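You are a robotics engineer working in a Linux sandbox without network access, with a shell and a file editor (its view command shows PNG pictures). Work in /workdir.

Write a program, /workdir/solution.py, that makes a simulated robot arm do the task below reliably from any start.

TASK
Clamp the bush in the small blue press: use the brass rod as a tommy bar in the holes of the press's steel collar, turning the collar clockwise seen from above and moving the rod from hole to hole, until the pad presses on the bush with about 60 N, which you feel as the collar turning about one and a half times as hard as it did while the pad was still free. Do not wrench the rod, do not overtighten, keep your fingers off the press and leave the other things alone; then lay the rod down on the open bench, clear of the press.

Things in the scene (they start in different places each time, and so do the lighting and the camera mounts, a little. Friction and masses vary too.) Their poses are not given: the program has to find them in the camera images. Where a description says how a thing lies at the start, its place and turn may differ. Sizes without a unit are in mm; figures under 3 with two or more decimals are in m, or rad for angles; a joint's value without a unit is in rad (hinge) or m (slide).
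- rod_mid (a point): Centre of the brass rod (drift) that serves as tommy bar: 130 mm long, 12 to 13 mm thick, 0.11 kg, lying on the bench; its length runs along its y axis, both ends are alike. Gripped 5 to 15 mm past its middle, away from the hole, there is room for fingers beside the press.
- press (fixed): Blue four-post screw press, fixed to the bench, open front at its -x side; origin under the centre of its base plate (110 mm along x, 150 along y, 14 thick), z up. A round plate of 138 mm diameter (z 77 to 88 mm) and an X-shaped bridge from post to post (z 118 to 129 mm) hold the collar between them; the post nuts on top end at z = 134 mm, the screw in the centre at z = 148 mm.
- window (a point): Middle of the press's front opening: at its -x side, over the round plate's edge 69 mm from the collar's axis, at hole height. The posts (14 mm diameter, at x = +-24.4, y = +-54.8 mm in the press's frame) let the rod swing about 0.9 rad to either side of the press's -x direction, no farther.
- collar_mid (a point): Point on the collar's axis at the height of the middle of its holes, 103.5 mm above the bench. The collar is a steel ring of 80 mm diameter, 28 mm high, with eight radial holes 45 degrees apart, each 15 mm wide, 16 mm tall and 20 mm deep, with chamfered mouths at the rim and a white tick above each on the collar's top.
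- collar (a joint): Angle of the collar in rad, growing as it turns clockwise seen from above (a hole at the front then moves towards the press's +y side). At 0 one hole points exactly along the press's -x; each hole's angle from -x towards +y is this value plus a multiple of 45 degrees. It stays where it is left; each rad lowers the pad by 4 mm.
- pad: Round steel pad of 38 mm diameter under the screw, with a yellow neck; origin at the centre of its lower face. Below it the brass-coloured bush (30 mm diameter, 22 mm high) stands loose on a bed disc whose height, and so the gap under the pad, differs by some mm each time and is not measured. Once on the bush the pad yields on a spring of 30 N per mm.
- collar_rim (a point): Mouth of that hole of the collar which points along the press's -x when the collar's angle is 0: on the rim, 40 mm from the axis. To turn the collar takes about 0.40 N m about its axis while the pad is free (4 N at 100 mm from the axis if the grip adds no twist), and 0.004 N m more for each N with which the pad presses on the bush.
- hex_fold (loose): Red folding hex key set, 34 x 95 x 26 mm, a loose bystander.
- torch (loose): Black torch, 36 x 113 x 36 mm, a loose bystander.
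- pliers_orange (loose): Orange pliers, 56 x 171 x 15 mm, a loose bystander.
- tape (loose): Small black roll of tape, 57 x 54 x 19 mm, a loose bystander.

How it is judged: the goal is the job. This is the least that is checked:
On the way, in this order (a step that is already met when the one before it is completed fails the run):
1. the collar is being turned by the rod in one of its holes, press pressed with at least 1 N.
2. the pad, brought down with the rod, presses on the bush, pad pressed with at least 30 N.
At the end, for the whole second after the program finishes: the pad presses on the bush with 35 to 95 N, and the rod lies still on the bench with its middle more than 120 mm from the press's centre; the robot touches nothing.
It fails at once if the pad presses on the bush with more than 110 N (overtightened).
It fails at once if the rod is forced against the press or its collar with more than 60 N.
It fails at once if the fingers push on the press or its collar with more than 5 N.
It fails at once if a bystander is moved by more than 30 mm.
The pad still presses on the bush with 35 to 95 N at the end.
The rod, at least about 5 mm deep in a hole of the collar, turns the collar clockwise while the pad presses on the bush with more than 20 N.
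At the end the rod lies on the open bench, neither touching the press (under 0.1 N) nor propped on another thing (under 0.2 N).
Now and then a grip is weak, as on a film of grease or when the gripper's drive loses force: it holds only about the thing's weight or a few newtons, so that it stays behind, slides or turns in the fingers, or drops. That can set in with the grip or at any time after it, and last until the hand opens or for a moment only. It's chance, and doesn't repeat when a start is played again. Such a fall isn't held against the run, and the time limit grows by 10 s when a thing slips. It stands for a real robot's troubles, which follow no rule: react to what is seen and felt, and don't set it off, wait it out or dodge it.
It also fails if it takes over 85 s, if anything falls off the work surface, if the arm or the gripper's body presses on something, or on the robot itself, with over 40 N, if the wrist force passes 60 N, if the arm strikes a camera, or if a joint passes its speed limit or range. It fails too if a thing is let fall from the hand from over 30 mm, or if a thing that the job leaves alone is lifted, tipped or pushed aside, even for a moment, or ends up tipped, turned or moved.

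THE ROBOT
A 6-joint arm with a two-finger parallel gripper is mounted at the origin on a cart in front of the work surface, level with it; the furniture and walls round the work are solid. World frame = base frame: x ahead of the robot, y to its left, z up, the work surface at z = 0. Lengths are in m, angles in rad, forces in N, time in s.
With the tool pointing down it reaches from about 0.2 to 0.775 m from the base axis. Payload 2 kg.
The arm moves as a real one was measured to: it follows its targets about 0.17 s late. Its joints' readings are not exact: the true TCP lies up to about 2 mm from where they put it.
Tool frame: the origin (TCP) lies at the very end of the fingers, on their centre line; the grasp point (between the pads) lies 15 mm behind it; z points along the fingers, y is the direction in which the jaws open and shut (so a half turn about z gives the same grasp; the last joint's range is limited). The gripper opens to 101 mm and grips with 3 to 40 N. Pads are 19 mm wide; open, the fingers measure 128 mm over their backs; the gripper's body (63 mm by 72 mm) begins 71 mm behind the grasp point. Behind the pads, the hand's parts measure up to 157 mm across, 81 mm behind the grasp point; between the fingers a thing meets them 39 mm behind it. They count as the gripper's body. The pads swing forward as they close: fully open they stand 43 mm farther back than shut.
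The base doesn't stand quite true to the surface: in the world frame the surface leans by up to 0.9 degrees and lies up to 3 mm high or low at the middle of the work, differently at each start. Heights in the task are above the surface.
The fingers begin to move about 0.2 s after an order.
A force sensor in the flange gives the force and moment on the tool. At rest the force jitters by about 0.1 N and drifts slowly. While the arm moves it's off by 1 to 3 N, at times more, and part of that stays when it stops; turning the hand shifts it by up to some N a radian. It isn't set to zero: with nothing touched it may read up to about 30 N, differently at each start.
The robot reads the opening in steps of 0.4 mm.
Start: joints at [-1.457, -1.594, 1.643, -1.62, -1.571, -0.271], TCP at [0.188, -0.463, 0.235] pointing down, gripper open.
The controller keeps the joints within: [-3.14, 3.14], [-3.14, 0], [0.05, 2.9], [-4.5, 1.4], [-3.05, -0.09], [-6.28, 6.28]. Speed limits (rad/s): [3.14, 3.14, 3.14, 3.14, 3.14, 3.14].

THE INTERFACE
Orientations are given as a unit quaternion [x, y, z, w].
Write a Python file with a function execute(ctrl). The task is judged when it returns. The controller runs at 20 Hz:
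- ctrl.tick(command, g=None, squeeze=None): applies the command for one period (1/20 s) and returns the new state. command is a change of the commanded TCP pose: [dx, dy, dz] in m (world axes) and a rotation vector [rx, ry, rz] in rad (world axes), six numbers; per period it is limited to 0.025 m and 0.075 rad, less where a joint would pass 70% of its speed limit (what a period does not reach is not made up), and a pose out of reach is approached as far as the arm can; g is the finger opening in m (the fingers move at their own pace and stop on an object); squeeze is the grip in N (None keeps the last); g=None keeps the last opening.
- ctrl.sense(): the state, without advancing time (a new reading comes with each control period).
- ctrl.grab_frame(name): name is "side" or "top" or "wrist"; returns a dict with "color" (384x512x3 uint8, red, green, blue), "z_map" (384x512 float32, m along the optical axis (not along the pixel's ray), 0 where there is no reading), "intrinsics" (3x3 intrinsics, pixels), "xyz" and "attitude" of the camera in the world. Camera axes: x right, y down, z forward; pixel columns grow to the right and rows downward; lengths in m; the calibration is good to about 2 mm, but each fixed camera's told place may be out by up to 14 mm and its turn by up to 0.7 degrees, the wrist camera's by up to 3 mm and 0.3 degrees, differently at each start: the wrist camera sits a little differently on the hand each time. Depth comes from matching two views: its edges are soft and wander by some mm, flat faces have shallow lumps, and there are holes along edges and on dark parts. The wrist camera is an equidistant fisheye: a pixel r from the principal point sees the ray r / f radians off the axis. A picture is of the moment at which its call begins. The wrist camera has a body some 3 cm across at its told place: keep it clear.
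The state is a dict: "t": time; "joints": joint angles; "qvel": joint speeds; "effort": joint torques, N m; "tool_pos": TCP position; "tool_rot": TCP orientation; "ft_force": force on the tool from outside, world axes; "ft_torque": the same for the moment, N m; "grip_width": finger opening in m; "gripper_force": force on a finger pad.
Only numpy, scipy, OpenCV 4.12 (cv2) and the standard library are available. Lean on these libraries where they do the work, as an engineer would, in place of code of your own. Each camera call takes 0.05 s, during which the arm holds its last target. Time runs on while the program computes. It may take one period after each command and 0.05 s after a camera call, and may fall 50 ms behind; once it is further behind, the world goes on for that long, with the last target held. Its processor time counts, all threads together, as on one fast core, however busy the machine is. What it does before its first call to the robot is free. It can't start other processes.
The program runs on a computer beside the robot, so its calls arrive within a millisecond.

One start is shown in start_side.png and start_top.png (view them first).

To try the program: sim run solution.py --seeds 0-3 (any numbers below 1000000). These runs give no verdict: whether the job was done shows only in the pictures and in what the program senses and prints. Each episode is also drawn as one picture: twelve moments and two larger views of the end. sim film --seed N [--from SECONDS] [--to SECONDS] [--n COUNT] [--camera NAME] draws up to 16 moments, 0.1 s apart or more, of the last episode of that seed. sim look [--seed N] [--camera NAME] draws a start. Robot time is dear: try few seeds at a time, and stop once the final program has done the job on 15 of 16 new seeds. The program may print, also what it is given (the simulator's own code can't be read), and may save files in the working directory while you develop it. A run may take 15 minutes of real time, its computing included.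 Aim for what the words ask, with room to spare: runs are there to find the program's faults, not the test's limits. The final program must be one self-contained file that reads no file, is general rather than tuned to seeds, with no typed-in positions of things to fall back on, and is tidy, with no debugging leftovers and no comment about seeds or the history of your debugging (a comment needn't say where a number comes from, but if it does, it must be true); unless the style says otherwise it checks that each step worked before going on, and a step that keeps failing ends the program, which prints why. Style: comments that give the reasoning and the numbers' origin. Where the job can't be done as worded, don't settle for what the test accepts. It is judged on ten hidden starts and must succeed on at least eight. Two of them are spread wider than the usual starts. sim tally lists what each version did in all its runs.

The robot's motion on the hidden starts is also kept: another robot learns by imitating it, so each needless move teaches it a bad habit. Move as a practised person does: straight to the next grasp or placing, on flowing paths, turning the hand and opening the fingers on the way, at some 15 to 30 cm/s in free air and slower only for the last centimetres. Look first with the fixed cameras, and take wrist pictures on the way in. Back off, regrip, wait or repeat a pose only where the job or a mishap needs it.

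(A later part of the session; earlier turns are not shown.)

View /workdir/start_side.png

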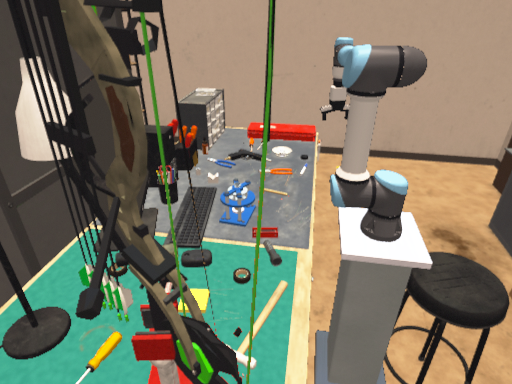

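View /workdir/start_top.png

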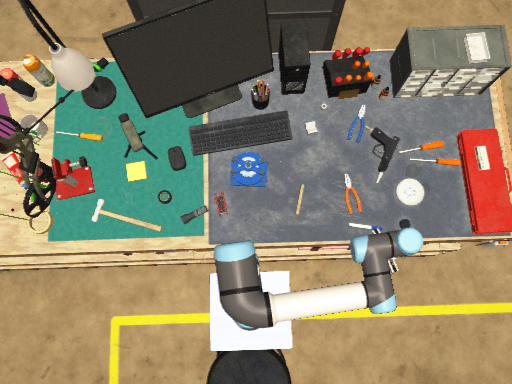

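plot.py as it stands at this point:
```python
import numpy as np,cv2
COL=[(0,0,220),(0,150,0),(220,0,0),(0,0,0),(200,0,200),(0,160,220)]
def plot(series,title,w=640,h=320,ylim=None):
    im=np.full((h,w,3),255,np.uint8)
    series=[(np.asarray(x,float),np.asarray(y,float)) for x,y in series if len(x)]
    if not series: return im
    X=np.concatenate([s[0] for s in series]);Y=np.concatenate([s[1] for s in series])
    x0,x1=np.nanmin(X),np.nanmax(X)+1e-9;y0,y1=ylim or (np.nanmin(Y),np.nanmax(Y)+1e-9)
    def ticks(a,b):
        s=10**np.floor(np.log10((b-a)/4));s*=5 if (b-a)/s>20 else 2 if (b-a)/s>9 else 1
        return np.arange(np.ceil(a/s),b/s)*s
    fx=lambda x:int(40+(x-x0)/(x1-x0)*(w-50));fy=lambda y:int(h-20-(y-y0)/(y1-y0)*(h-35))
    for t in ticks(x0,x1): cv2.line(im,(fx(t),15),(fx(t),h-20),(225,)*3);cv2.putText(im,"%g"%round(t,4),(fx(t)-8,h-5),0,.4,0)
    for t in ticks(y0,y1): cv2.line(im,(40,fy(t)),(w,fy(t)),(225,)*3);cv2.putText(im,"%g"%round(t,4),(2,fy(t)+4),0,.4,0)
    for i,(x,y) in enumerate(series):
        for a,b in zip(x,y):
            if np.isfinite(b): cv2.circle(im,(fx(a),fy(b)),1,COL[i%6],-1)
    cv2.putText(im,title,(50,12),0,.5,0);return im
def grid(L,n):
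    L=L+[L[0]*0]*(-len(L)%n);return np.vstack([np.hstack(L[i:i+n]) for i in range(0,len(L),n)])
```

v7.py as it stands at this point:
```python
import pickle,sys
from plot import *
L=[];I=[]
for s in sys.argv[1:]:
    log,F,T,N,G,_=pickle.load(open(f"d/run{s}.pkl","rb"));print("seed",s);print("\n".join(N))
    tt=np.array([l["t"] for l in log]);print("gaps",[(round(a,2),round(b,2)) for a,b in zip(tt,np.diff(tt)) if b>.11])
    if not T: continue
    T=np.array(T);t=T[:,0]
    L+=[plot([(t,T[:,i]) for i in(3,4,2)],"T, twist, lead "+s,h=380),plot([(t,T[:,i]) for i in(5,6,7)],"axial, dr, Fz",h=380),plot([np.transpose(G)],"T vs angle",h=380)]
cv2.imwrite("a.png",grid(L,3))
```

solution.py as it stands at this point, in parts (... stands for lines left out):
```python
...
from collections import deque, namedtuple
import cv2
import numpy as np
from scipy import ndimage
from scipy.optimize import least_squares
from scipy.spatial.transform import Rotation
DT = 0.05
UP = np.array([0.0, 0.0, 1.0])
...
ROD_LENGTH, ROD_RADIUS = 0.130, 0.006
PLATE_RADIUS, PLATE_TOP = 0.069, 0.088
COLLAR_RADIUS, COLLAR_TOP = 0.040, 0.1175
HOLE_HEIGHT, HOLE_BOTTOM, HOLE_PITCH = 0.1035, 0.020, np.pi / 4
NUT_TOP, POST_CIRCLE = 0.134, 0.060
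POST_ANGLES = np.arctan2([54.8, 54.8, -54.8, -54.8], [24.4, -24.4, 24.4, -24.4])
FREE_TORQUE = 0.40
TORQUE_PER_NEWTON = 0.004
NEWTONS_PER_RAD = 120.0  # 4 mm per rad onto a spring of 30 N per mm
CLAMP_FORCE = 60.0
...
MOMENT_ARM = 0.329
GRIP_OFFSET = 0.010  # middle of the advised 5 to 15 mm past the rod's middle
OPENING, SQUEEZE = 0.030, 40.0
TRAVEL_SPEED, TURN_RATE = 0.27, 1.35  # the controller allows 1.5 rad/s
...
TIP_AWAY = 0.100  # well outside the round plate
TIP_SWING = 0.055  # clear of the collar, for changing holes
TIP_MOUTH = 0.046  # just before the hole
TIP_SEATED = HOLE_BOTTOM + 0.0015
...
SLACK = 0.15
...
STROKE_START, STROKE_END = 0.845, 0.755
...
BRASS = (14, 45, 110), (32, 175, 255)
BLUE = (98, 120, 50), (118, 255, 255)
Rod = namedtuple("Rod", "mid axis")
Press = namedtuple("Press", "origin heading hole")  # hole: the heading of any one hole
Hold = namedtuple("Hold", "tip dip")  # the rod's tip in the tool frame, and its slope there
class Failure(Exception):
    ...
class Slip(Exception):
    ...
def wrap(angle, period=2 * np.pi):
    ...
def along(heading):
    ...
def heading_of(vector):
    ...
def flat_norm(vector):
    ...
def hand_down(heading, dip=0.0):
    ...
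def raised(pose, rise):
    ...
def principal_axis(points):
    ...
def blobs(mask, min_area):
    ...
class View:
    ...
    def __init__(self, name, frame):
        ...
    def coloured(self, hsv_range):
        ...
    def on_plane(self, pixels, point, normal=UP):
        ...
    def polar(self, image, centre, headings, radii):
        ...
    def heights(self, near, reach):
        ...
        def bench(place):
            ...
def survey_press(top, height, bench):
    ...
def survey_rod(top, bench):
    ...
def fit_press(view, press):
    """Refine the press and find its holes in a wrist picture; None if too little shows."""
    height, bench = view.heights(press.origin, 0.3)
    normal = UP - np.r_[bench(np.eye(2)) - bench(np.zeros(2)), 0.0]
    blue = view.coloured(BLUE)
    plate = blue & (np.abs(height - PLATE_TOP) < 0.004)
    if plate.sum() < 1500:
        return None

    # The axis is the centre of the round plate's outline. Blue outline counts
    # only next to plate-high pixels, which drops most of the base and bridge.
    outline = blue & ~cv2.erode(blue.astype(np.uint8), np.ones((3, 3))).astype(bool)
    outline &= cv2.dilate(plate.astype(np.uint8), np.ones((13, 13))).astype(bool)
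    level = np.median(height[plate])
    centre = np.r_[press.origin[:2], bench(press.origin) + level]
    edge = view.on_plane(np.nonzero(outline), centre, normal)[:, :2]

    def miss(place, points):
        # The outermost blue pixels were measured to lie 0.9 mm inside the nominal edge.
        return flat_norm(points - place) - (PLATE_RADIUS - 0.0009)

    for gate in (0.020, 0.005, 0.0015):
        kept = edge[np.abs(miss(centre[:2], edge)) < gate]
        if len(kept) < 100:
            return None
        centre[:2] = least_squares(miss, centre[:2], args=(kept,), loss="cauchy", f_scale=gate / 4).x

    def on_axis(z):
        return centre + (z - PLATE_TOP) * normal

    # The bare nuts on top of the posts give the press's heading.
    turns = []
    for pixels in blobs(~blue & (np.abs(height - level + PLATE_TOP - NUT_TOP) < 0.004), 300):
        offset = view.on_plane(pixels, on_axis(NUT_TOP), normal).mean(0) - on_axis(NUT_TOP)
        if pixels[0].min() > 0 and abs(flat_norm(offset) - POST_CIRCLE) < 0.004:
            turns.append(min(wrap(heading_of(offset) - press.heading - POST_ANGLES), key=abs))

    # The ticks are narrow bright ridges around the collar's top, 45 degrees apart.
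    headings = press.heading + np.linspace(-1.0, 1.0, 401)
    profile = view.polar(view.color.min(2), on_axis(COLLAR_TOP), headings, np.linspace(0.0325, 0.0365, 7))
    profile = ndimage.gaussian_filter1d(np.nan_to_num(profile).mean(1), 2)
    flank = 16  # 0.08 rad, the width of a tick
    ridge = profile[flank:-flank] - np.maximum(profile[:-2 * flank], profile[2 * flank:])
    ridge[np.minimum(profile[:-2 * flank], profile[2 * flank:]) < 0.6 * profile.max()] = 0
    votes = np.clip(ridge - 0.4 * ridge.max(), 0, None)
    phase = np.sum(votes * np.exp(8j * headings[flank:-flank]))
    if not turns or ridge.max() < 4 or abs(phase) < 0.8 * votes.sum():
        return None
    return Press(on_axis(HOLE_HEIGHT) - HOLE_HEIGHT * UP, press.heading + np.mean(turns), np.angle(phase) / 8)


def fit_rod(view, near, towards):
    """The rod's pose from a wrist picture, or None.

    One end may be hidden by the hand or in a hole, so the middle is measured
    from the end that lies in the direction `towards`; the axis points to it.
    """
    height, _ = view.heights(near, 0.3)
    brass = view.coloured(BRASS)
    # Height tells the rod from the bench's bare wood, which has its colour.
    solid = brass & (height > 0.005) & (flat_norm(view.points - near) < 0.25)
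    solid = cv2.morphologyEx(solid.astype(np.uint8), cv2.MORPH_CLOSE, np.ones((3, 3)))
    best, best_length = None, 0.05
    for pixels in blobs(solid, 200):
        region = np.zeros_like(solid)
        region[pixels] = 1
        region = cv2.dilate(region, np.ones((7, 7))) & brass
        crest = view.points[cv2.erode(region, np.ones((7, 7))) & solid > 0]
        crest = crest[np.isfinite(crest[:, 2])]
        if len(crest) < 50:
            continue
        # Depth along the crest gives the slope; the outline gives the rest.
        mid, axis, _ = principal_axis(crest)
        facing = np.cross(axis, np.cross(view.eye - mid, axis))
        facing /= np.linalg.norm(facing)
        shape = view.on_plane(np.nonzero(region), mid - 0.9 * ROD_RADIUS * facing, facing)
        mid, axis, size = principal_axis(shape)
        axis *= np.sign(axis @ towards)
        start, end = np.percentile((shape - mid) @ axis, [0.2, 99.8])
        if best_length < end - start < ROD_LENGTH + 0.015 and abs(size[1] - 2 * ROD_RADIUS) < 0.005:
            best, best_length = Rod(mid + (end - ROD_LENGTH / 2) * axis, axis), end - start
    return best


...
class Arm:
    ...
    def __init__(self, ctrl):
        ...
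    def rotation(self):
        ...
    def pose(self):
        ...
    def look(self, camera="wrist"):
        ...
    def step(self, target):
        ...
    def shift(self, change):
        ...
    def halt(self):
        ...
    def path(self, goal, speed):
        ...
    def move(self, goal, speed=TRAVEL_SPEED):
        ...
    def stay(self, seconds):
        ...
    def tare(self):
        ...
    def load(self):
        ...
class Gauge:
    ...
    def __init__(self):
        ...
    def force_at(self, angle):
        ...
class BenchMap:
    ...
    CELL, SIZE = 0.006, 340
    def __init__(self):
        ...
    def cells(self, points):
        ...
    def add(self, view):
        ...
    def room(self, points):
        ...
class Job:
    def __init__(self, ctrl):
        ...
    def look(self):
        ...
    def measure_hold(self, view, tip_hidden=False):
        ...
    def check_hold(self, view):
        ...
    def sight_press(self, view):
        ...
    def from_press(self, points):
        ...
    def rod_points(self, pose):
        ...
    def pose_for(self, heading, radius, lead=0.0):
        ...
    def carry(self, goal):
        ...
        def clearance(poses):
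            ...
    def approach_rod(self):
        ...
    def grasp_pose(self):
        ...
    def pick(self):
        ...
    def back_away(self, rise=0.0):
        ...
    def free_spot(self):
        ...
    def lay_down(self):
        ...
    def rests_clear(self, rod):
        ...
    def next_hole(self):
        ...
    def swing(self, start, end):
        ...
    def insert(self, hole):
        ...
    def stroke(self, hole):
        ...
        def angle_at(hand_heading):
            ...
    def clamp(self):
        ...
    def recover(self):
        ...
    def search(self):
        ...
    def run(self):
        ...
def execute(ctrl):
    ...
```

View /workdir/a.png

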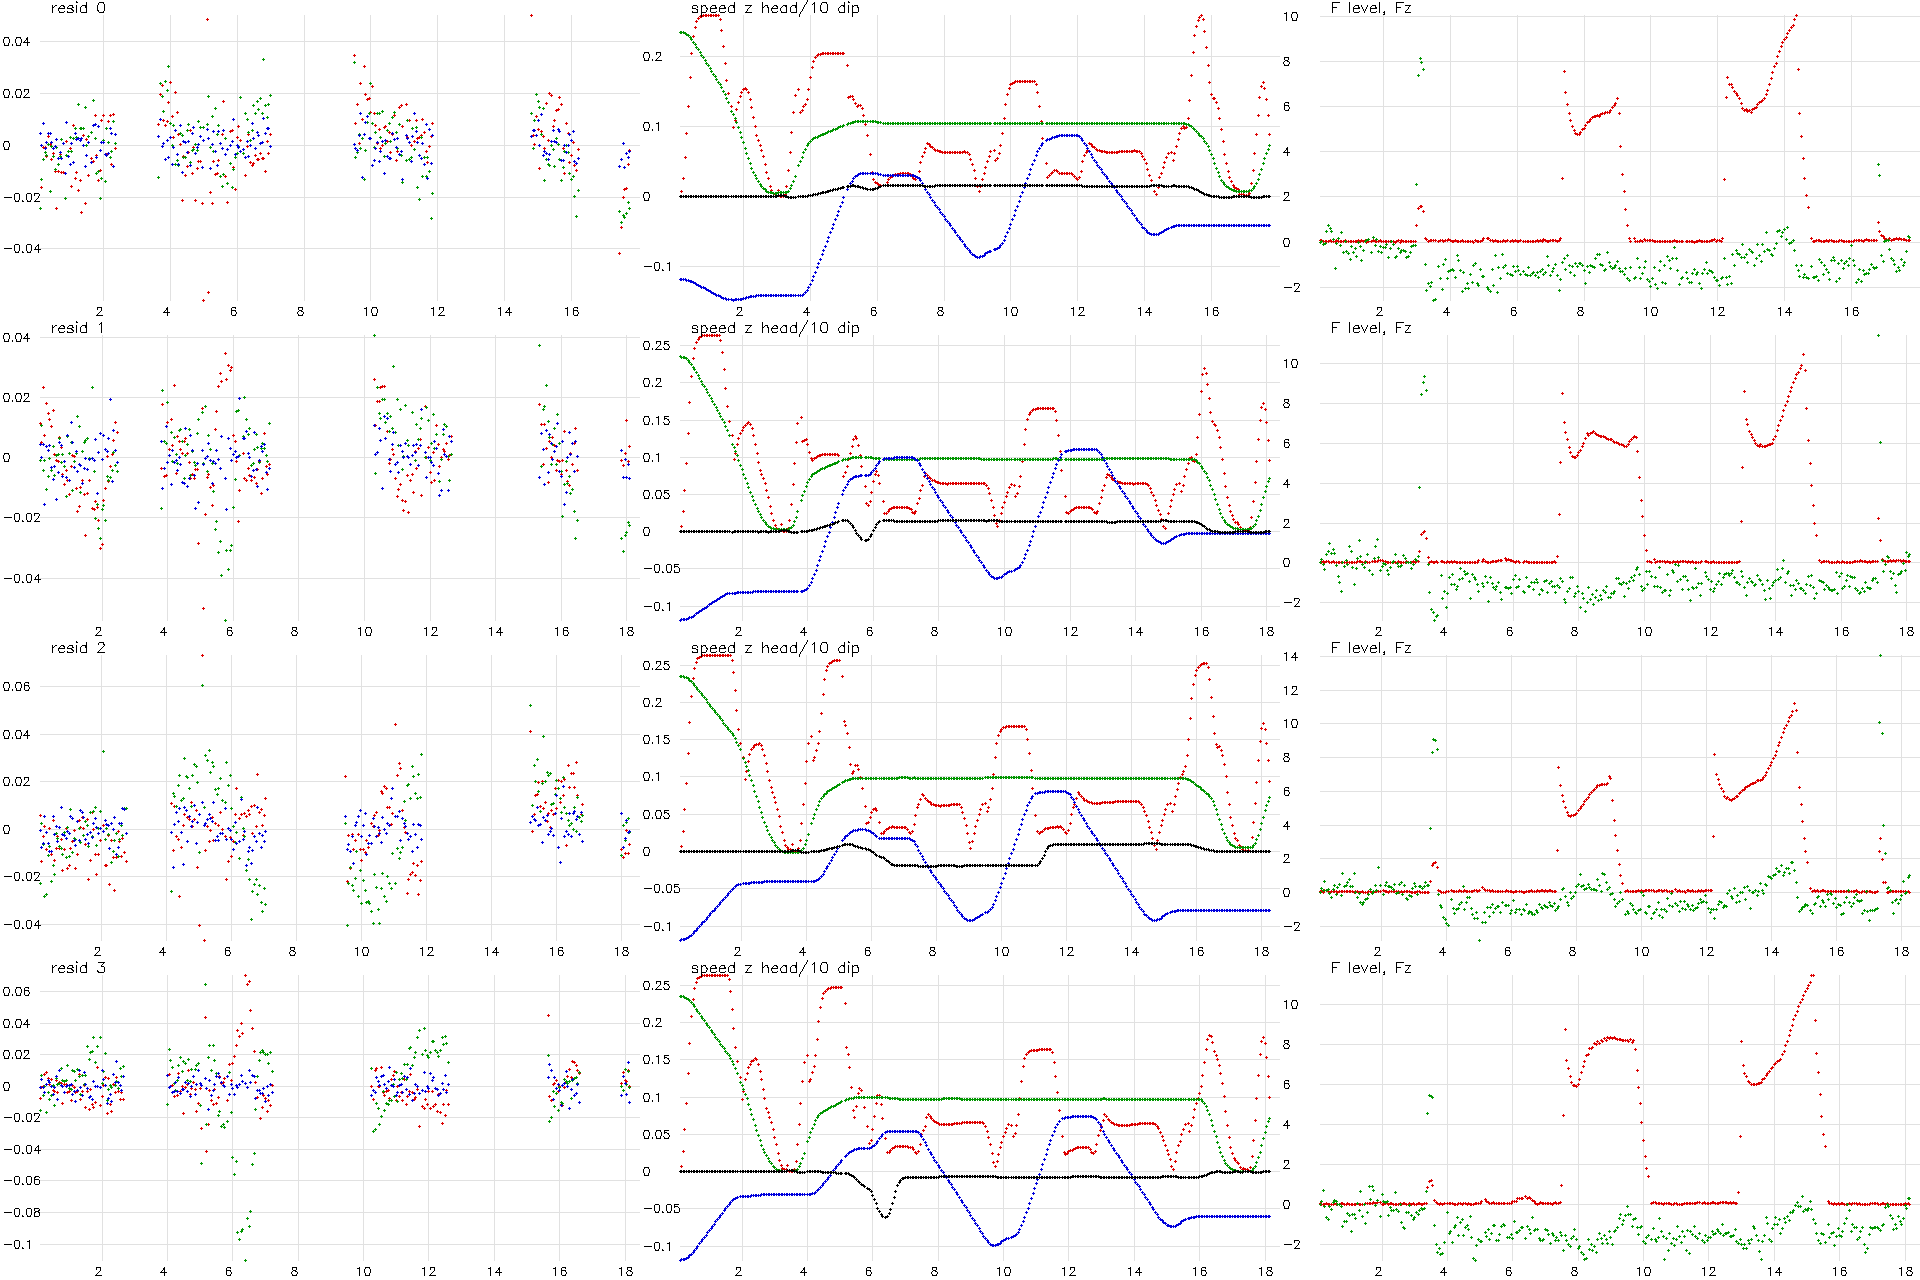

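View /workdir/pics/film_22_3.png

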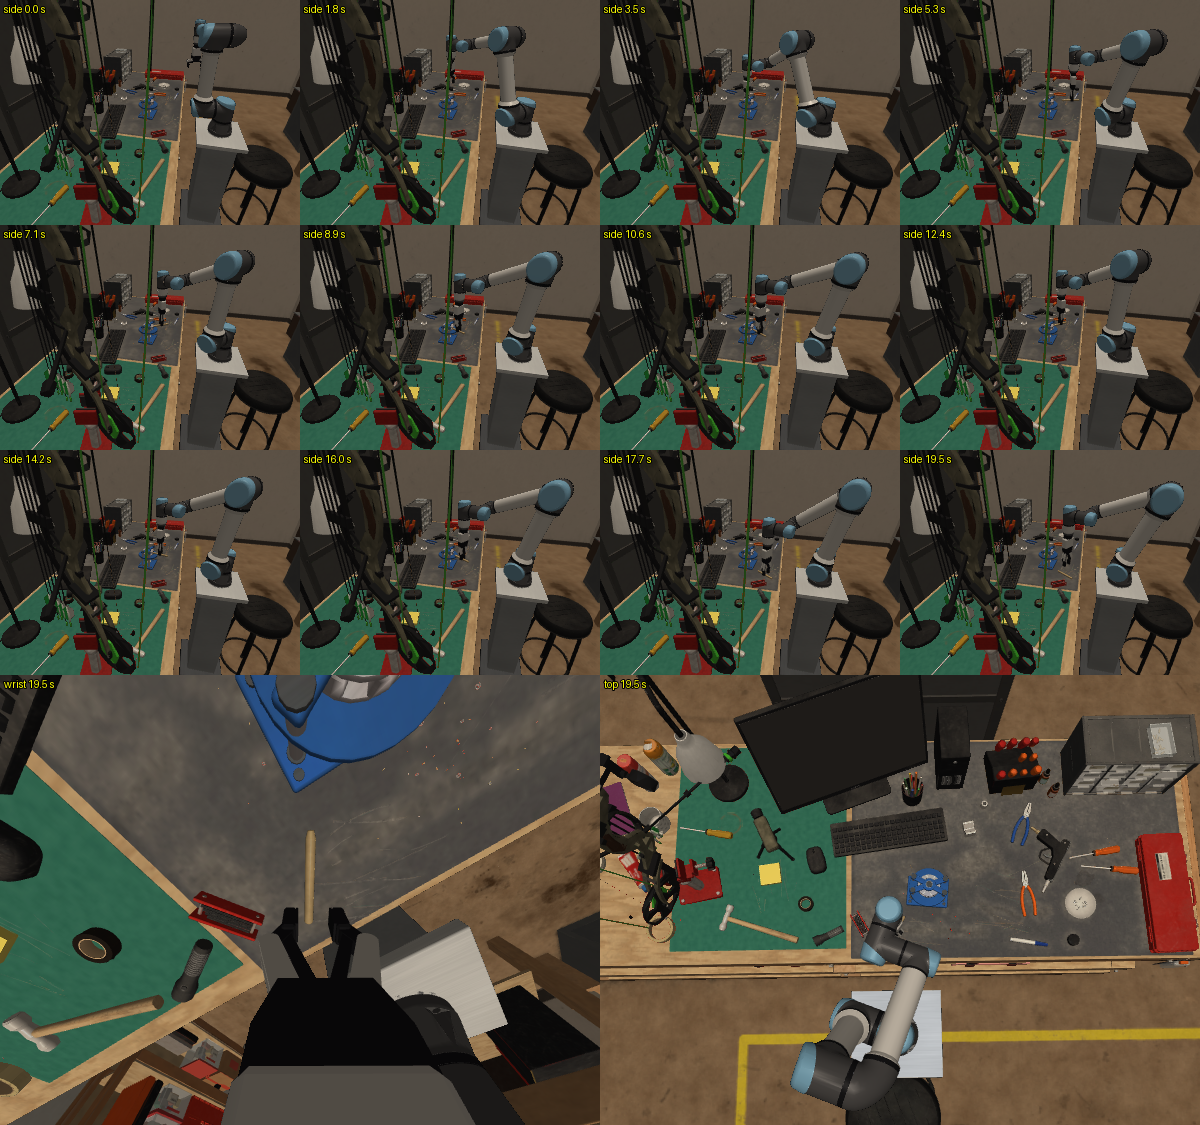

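```bash
cd /workdir; cat > ed.py <<'E'
s=open("/workdir/solution.py").read()
def rep(a,b):
    global s
    assert s.count(a)==1,(s.count(a),a)
    s=s.replace(a,b);open("/workdir/solution.py","w").write(s)
E
python3 - <<'E'
from ed import rep
rep('''        region = cv2.dilate(region, np.ones((7, 7))) & brass
        crest = view.points[cv2.erode(region, np.ones((7, 7))) & solid > 0]
        crest = crest[np.isfinite(crest[:, 2])]
        if len(crest) < 50:
            continue
        # Depth along the crest gives the slope; the outline gives the rest.
        mid, axis, _ = principal_axis(crest)
''','''        crest = view.points[cv2.erode(region, np.ones((5, 5))) > 0]
        crest = crest[np.isfinite(crest[:, 2])]
        if len(crest) < 50:
            continue
        # Depth along the crest gives the slope; the outline gives the rest.
        # Soft depth edges trail off towards the background and are trimmed away.
        axis, mid = cv2.fitLine(crest[::4], cv2.DIST_L1, 0, 1e-4, 1e-3).reshape(2, 3)
        for gate in (0.007, 0.005):
            away = np.linalg.norm(np.cross(crest - mid, axis), axis=1)
            mid, axis, _ = principal_axis(crest[away <= max(gate, np.median(away))])
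        region = cv2.dilate(region, np.ones((7, 7))) & brass
''')
rep('''        offset = view.on_plane(pixels, on_axis(NUT_TOP), normal).mean(0) - on_axis(NUT_TOP)
''','''        shade = view.hsv[pixels][:, 2]
        face = view.on_plane(pixels, on_axis(NUT_TOP), normal)[shade > 0.85 * np.median(shade)]  # not its dark side
        offset = face.mean(0) - on_axis(NUT_TOP)
''')
E
cat > v12.py <<'E'
import pickle,sys,time
from solution import *
np.set_printoptions(precision=3,suppress=True,linewidth=170,legacy="1.25")
I=[]
for s in sys.argv[1:]:
    log,F,T,N,G,P=pickle.load(open(f"d/run{s}.pkl","rb"));P=Press(*P);print(s)
    for f in F[2:-1]:
        v=View("wrist",f);st=f["s"];R=Rotation.from_quat(st["tool_rot"]);x=R.apply([1,0,0]);o=[];t0=time.process_time()
        for e in(1,-1):
            r=fit_rod(v,st["tool_pos"],e*x);a=R.inv().apply(e*r.axis);o+=[((R.inv().apply(r.mid-st["tool_pos"])+.065*a)*1e3).round(1),round(a[2],3)]
        t1=time.process_time();q=fit_press(v,P);print("  ",round(st["t"],2),o,q and (round(heading_of(x)-P.heading,2),round(q.heading,3)),round((t1-t0)/2,3),round(time.process_time()-t1,3))
    I+=[cv2.resize(f["color"][:320,120:440,::-1],None,fx=1.5,fy=1.5) for f in F[4:8]]
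from plot import grid
cv2.imwrite("a.png",grid(I,4))
E
OMP_NUM_THREADS=1 python3 v12.py 0 1 2 3
```

View /workdir/a.png

```text
0
   3.55 [array([74.8,  0.2, -2.5]), 0.017, array([72.7,  0.2, -2.6]), 0.017] None 0.019 0.003
   5.0 [array([74.8, -0.2, -2.6]), 0.017, array([72.8, -0.1, -2.6]), 0.017] None 0.016 0.017
   5.7 [array([74.3, -0. , -2.6]), 0.018, array([72.8, -0. , -2.6]), 0.018] (0.31, 0.001) 0.015 0.017
   6.1 [array([74.3, -0.1, -2.7]), 0.016, array([72.6, -0. , -2.7]), 0.016] (0.29, 0.021) 0.015 0.017
   9.4 [array([67.9,  0.1, -2.9]), 0.014, array([73.5,  0.1, -2.8]), 0.014] (-0.8, 0.035) 0.016 0.018
   10.95 [array([74.3,  0. , -2.7]), 0.016, array([72.6,  0. , -2.7]), 0.016] (0.75, -0.003) 0.015 0.018
   14.7 [array([67.2,  0.2, -2.8]), 0.016, array([69.6,  0.2, -2.7]), 0.016] (-0.47, 0.022) 0.015 0.019
1
   3.7 [array([74.4, -2.3, -3.7]), 0.016, array([70.6, -2.2, -3.7]), 0.016] None 0.025 0.003
   4.95 [array([74.3, -2.5, -3.7]), 0.017, array([69.4, -2.4, -3.8]), 0.017] None 0.025 0.016
   5.65 [array([74.3, -2.2, -3.7]), 0.016, array([70.5, -2.2, -3.8]), 0.016] (0.46, 0.271) 0.023 0.017
   6.2 [array([73.8, -2.2, -3.8]), 0.015, array([69.9, -2.2, -3.9]), 0.015] (0.66, 0.27) 0.024 0.018
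   10.2 [array([69.8, -2.2, -4. ]), 0.014, array([70.4, -2.3, -3.9]), 0.014] (-0.82, 0.296) 0.025 0.017
   11.75 [array([73.8, -2.2, -3.8]), 0.015, array([70.4, -2.2, -3.8]), 0.015] (0.75, 0.27) 0.023 0.018
   15.25 [array([66.8, -2. , -4.1]), 0.012, array([69.5, -2.1, -4.1]), 0.012] (-0.35, 0.287) 0.022 0.016
2
   4.05 [array([73.9,  0. , -4.4]), 0.01, array([70.5,  0. , -4.4]), 0.01] None 0.016 0.003
   5.0 [array([74.4, -0.2, -4.4]), 0.011, array([70.6, -0.1, -4.4]), 0.011] None 0.015 0.016
   5.7 [array([74.5, -0.6, -4.4]), 0.01, array([70.5, -0.5, -4.5]), 0.01] (0.32, -0.055) 0.015 0.017
   6.15 [array([73.9, -0.2, -4.4]), 0.01, array([71.2, -0.2, -4.4]), 0.01] (0.23, -0.042) 0.015 0.017
   9.4 [array([65.9,  0.3, -4.9]), 0.004, array([71.3,  0.2, -4.9]), 0.004] (-0.81, -0.035) 0.017 0.016
   10.95 [array([73.9,  0. , -4.4]), 0.01, array([70.5,  0.1, -4.4]), 0.01] (0.77, -0.052) 0.014 0.016
   15.1 [array([66.4,  0.7, -4.8]), 0.006, array([71.3,  0.7, -4.7]), 0.006] (-0.8, -0.033) 0.018 0.017
3
   3.9 [array([75.1, -0.5, -4.8]), -0.003, array([71.2, -0.5, -4.8]), -0.003] None 0.019 0.018
   5.05 [array([74.5, -0.6, -5. ]), -0.005, array([70.1, -0.6, -5. ]), -0.005] (0.23, -0.081) 0.014 0.017
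   5.75 [array([73.9, -0.8, -4.9]), -0.002, array([70.3, -0.7, -4.9]), -0.002] (0.39, -0.093) 0.016 0.017
   6.3 [array([73.4, -0.7, -5. ]), -0.005, array([69.2, -0.6, -5. ]), -0.005] (0.58, -0.097) 0.015 0.016
   10.15 [array([70. ,  0.2, -5.2]), -0.008, array([71.1,  0.2, -5.2]), -0.008] (-0.81, -0.07) 0.015 0.017
   11.7 [array([73.9, -0.6, -5. ]), -0.006, array([71.2, -0.5, -5. ]), -0.006] (0.75, -0.097) 0.015 0.017
   15.55 [array([66.5,  0.3, -5.1]), -0.008, array([70.1,  0.3, -5.2]), -0.008] (-0.57, -0.079) 0.015 0.018
```

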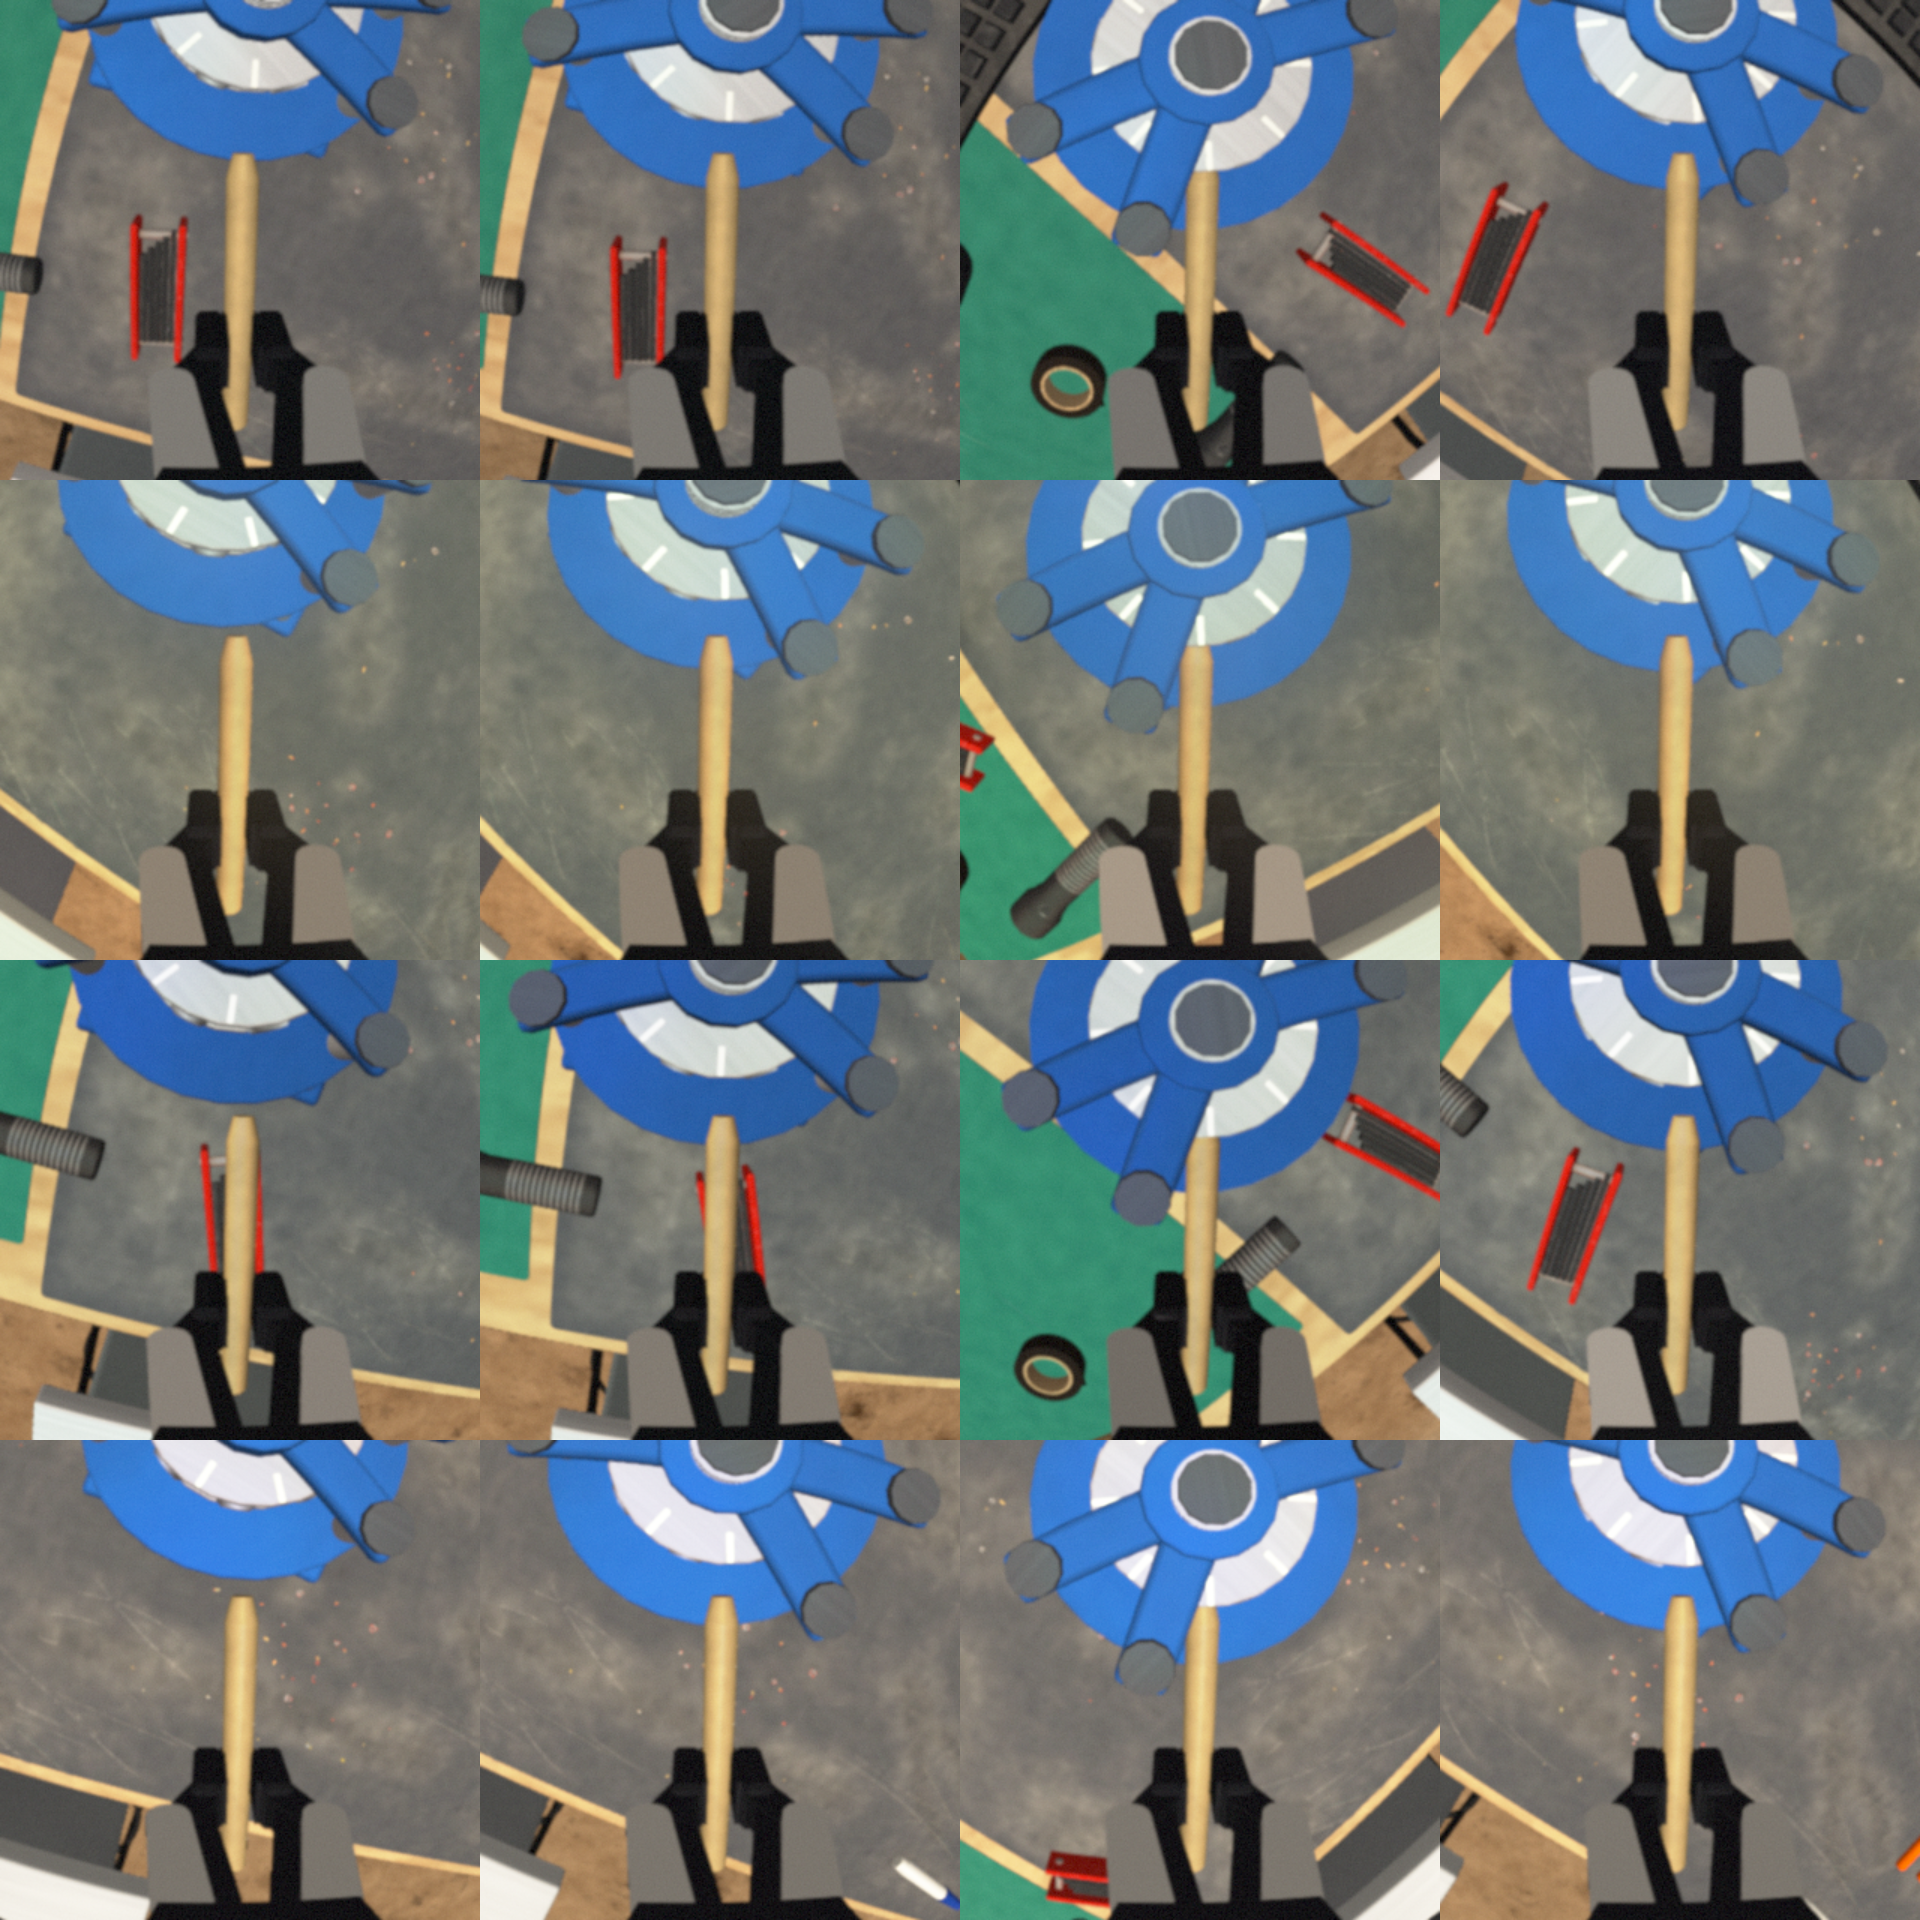

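```bash
cd /workdir; cat > v13.py <<'E'
import pickle,sys,time
from solution import *
from plot import *
np.set_printoptions(precision=3,suppress=True,linewidth=170,legacy="1.25")
LOC={}
def tr(fr,ev,arg):
    if ev=="return" and fr.f_code.co_name=="fit_press": LOC.clear();LOC.update(fr.f_locals)
L=[]
for s in sys.argv[1:]:
    log,F,T,N,G,P=pickle.load(open(f"d/run{s}.pkl","rb"));P=Press(*P);print(s)
    for f in F[4:-1]:
        v=View("wrist",f);st=f["s"];R=Rotation.from_quat(st["tool_rot"]);x=R.apply([1,0,0])
        sys.setprofile(tr);q=fit_press(v,P);sys.setprofile(None)
        if q is None: continue
        H=LOC["headings"][16:-16];lab,n=ndimage.label(LOC["votes"]>0)
        tk=np.array([np.average(H[lab==k],weights=LOC["votes"][lab==k]) for k in range(1,n+1)])
        # collar rim check
        hs=q.heading+np.linspace(-.75,.75,60);rr=np.linspace(.036,.045,46);pb=v.polar(v.coloured(BLUE),LOC["on_axis"](COLLAR_TOP),hs,rr)
        rim=rr[(pb>.5).argmax(1)];c=np.linalg.lstsq(np.c_[hs*0+1,np.sin(hs-q.heading)],rim*1e3,rcond=None)[0]
        r=fit_rod(v,st["tool_pos"],x);y=R.inv().apply(r.mid+.04*r.axis-st["tool_pos"])[1];cl=[]
        for l in log:
            if abs(l["t"]-st["t"])<1.2:
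                Rl=Rotation.from_quat(l["tool_rot"]);pp=Rl.inv().apply(q.origin+.06*along(q.heading+POST_ANGLES[[1,3]])-l["tool_pos"]);cl.append(np.hypot(pp[:,1]-y,np.clip(pp[:,0]-.07,0,1)).min()-.0135)
        print("  ",round(st["t"],2),"ticks",tk-P.heading,wrap(tk-q.hole,HOLE_PITCH),"nuts",np.array(LOC["turns"]),"rim",c,"clear %.1f"%(min(cl)*1e3))
        if s in "02": L.append(plot([(LOC["headings"]-P.heading,LOC["profile"]),(H-P.heading,LOC["votes"]*5)],s+" %.1f"%st["t"],w=380))
if L: cv2.imwrite("a.png",grid(L,5))
E
python3 v13.py 0 1 2 3
```

View /workdir/a.png

```text
0
   5.7 ticks [-0.497  0.275] [ 0.005 -0.008] nuts [-0.022] rim [40.937  0.578] clear 30.9
   6.1 ticks [-0.497  0.27 ] [ 0.008 -0.01 ] nuts [ 0.021 -0.024] rim [40.227  0.666] clear 32.0
   9.4 ticks [-0.747  0.004  0.749] [ 0.022 -0.013 -0.053] nuts [ 0.027 -0.003] rim [39.34  -1.093] clear 4.8
   10.95 ticks [-0.711  0.064] [ 0.005 -0.006] nuts [-0.03  -0.022] rim [40.14   1.008] clear 2.3
   14.7 ticks [-0.425  0.335] [ 0.013 -0.011] nuts [-0.032  0.024  0.007] rim [39.13   0.575] clear 23.0
1
   5.65 ticks [-0.083  0.699] [ 0.002 -0.001] nuts [-0.017] rim [40.927  1.261] clear 11.1
   6.2 ticks [-0.074  0.703] [ 0.004 -0.003] nuts [-0.021 -0.014] rim [40.107  0.579] clear 11.2
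   10.2 ticks [-0.746  0.014  0.761] [ 0.019 -0.006 -0.044] nuts [0.014 0.003] rim [39.707 -0.144] clear 4.4
   11.75 ticks [-0.744  0.041  0.786] [ 0.004  0.003 -0.037] nuts [-0.019 -0.016] rim [40.137  0.889] clear 4.8
   15.25 ticks [-0.281  0.488] [ 0.007 -0.009] nuts [ 0.013 -0.022  0.008] rim [39.437  0.838] clear 29.7
2
   5.7 ticks [-0.585  0.2  ] [ 0. -0.] nuts [-0.022] rim [41.14   1.191] clear 34.4
   6.15 ticks [-0.578  0.201] [ 0.003 -0.003] nuts [ 0.003 -0.02 ] rim [40.017  0.496] clear 34.5
   9.4 ticks [-0.73   0.032] [ 0.012 -0.012] nuts [ 0.    -0.004] rim [39.563  0.507] clear 5.5
   10.95 ticks [-0.734  0.051  0.79 ] [ 0.     0.    -0.047] nuts [-0.02  -0.018] rim [39.953  0.662] clear 3.8
   15.1 ticks [-0.722  0.045] [ 0.009 -0.009] nuts [ 0.003 -0.003] rim [39.58   0.235] clear 6.1
3
   5.75 ticks [-0.161  0.619] [ 0.003 -0.003] nuts [-0.013] rim [40.627  0.204] clear 15.5
   6.3 ticks [-0.157  0.615] [ 0.007 -0.006] nuts [-0.02  -0.015] rim [39.78   0.283] clear 15.7
   10.15 ticks [-0.739  0.01   0.759] [ 0.026 -0.01  -0.046] nuts [0.016 0.004] rim [39.387 -0.32 ] clear 4.1
   11.7 ticks [-0.746  0.037  0.785] [ 0.007  0.005 -0.032] nuts [-0.02  -0.015] rim [39.803  0.803] clear 5.0
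   15.55 ticks [-0.508  0.265] [ 0.007 -0.005] nuts [-0.017  0.013  0.007] rim [38.87   1.454] clear 18.7
```

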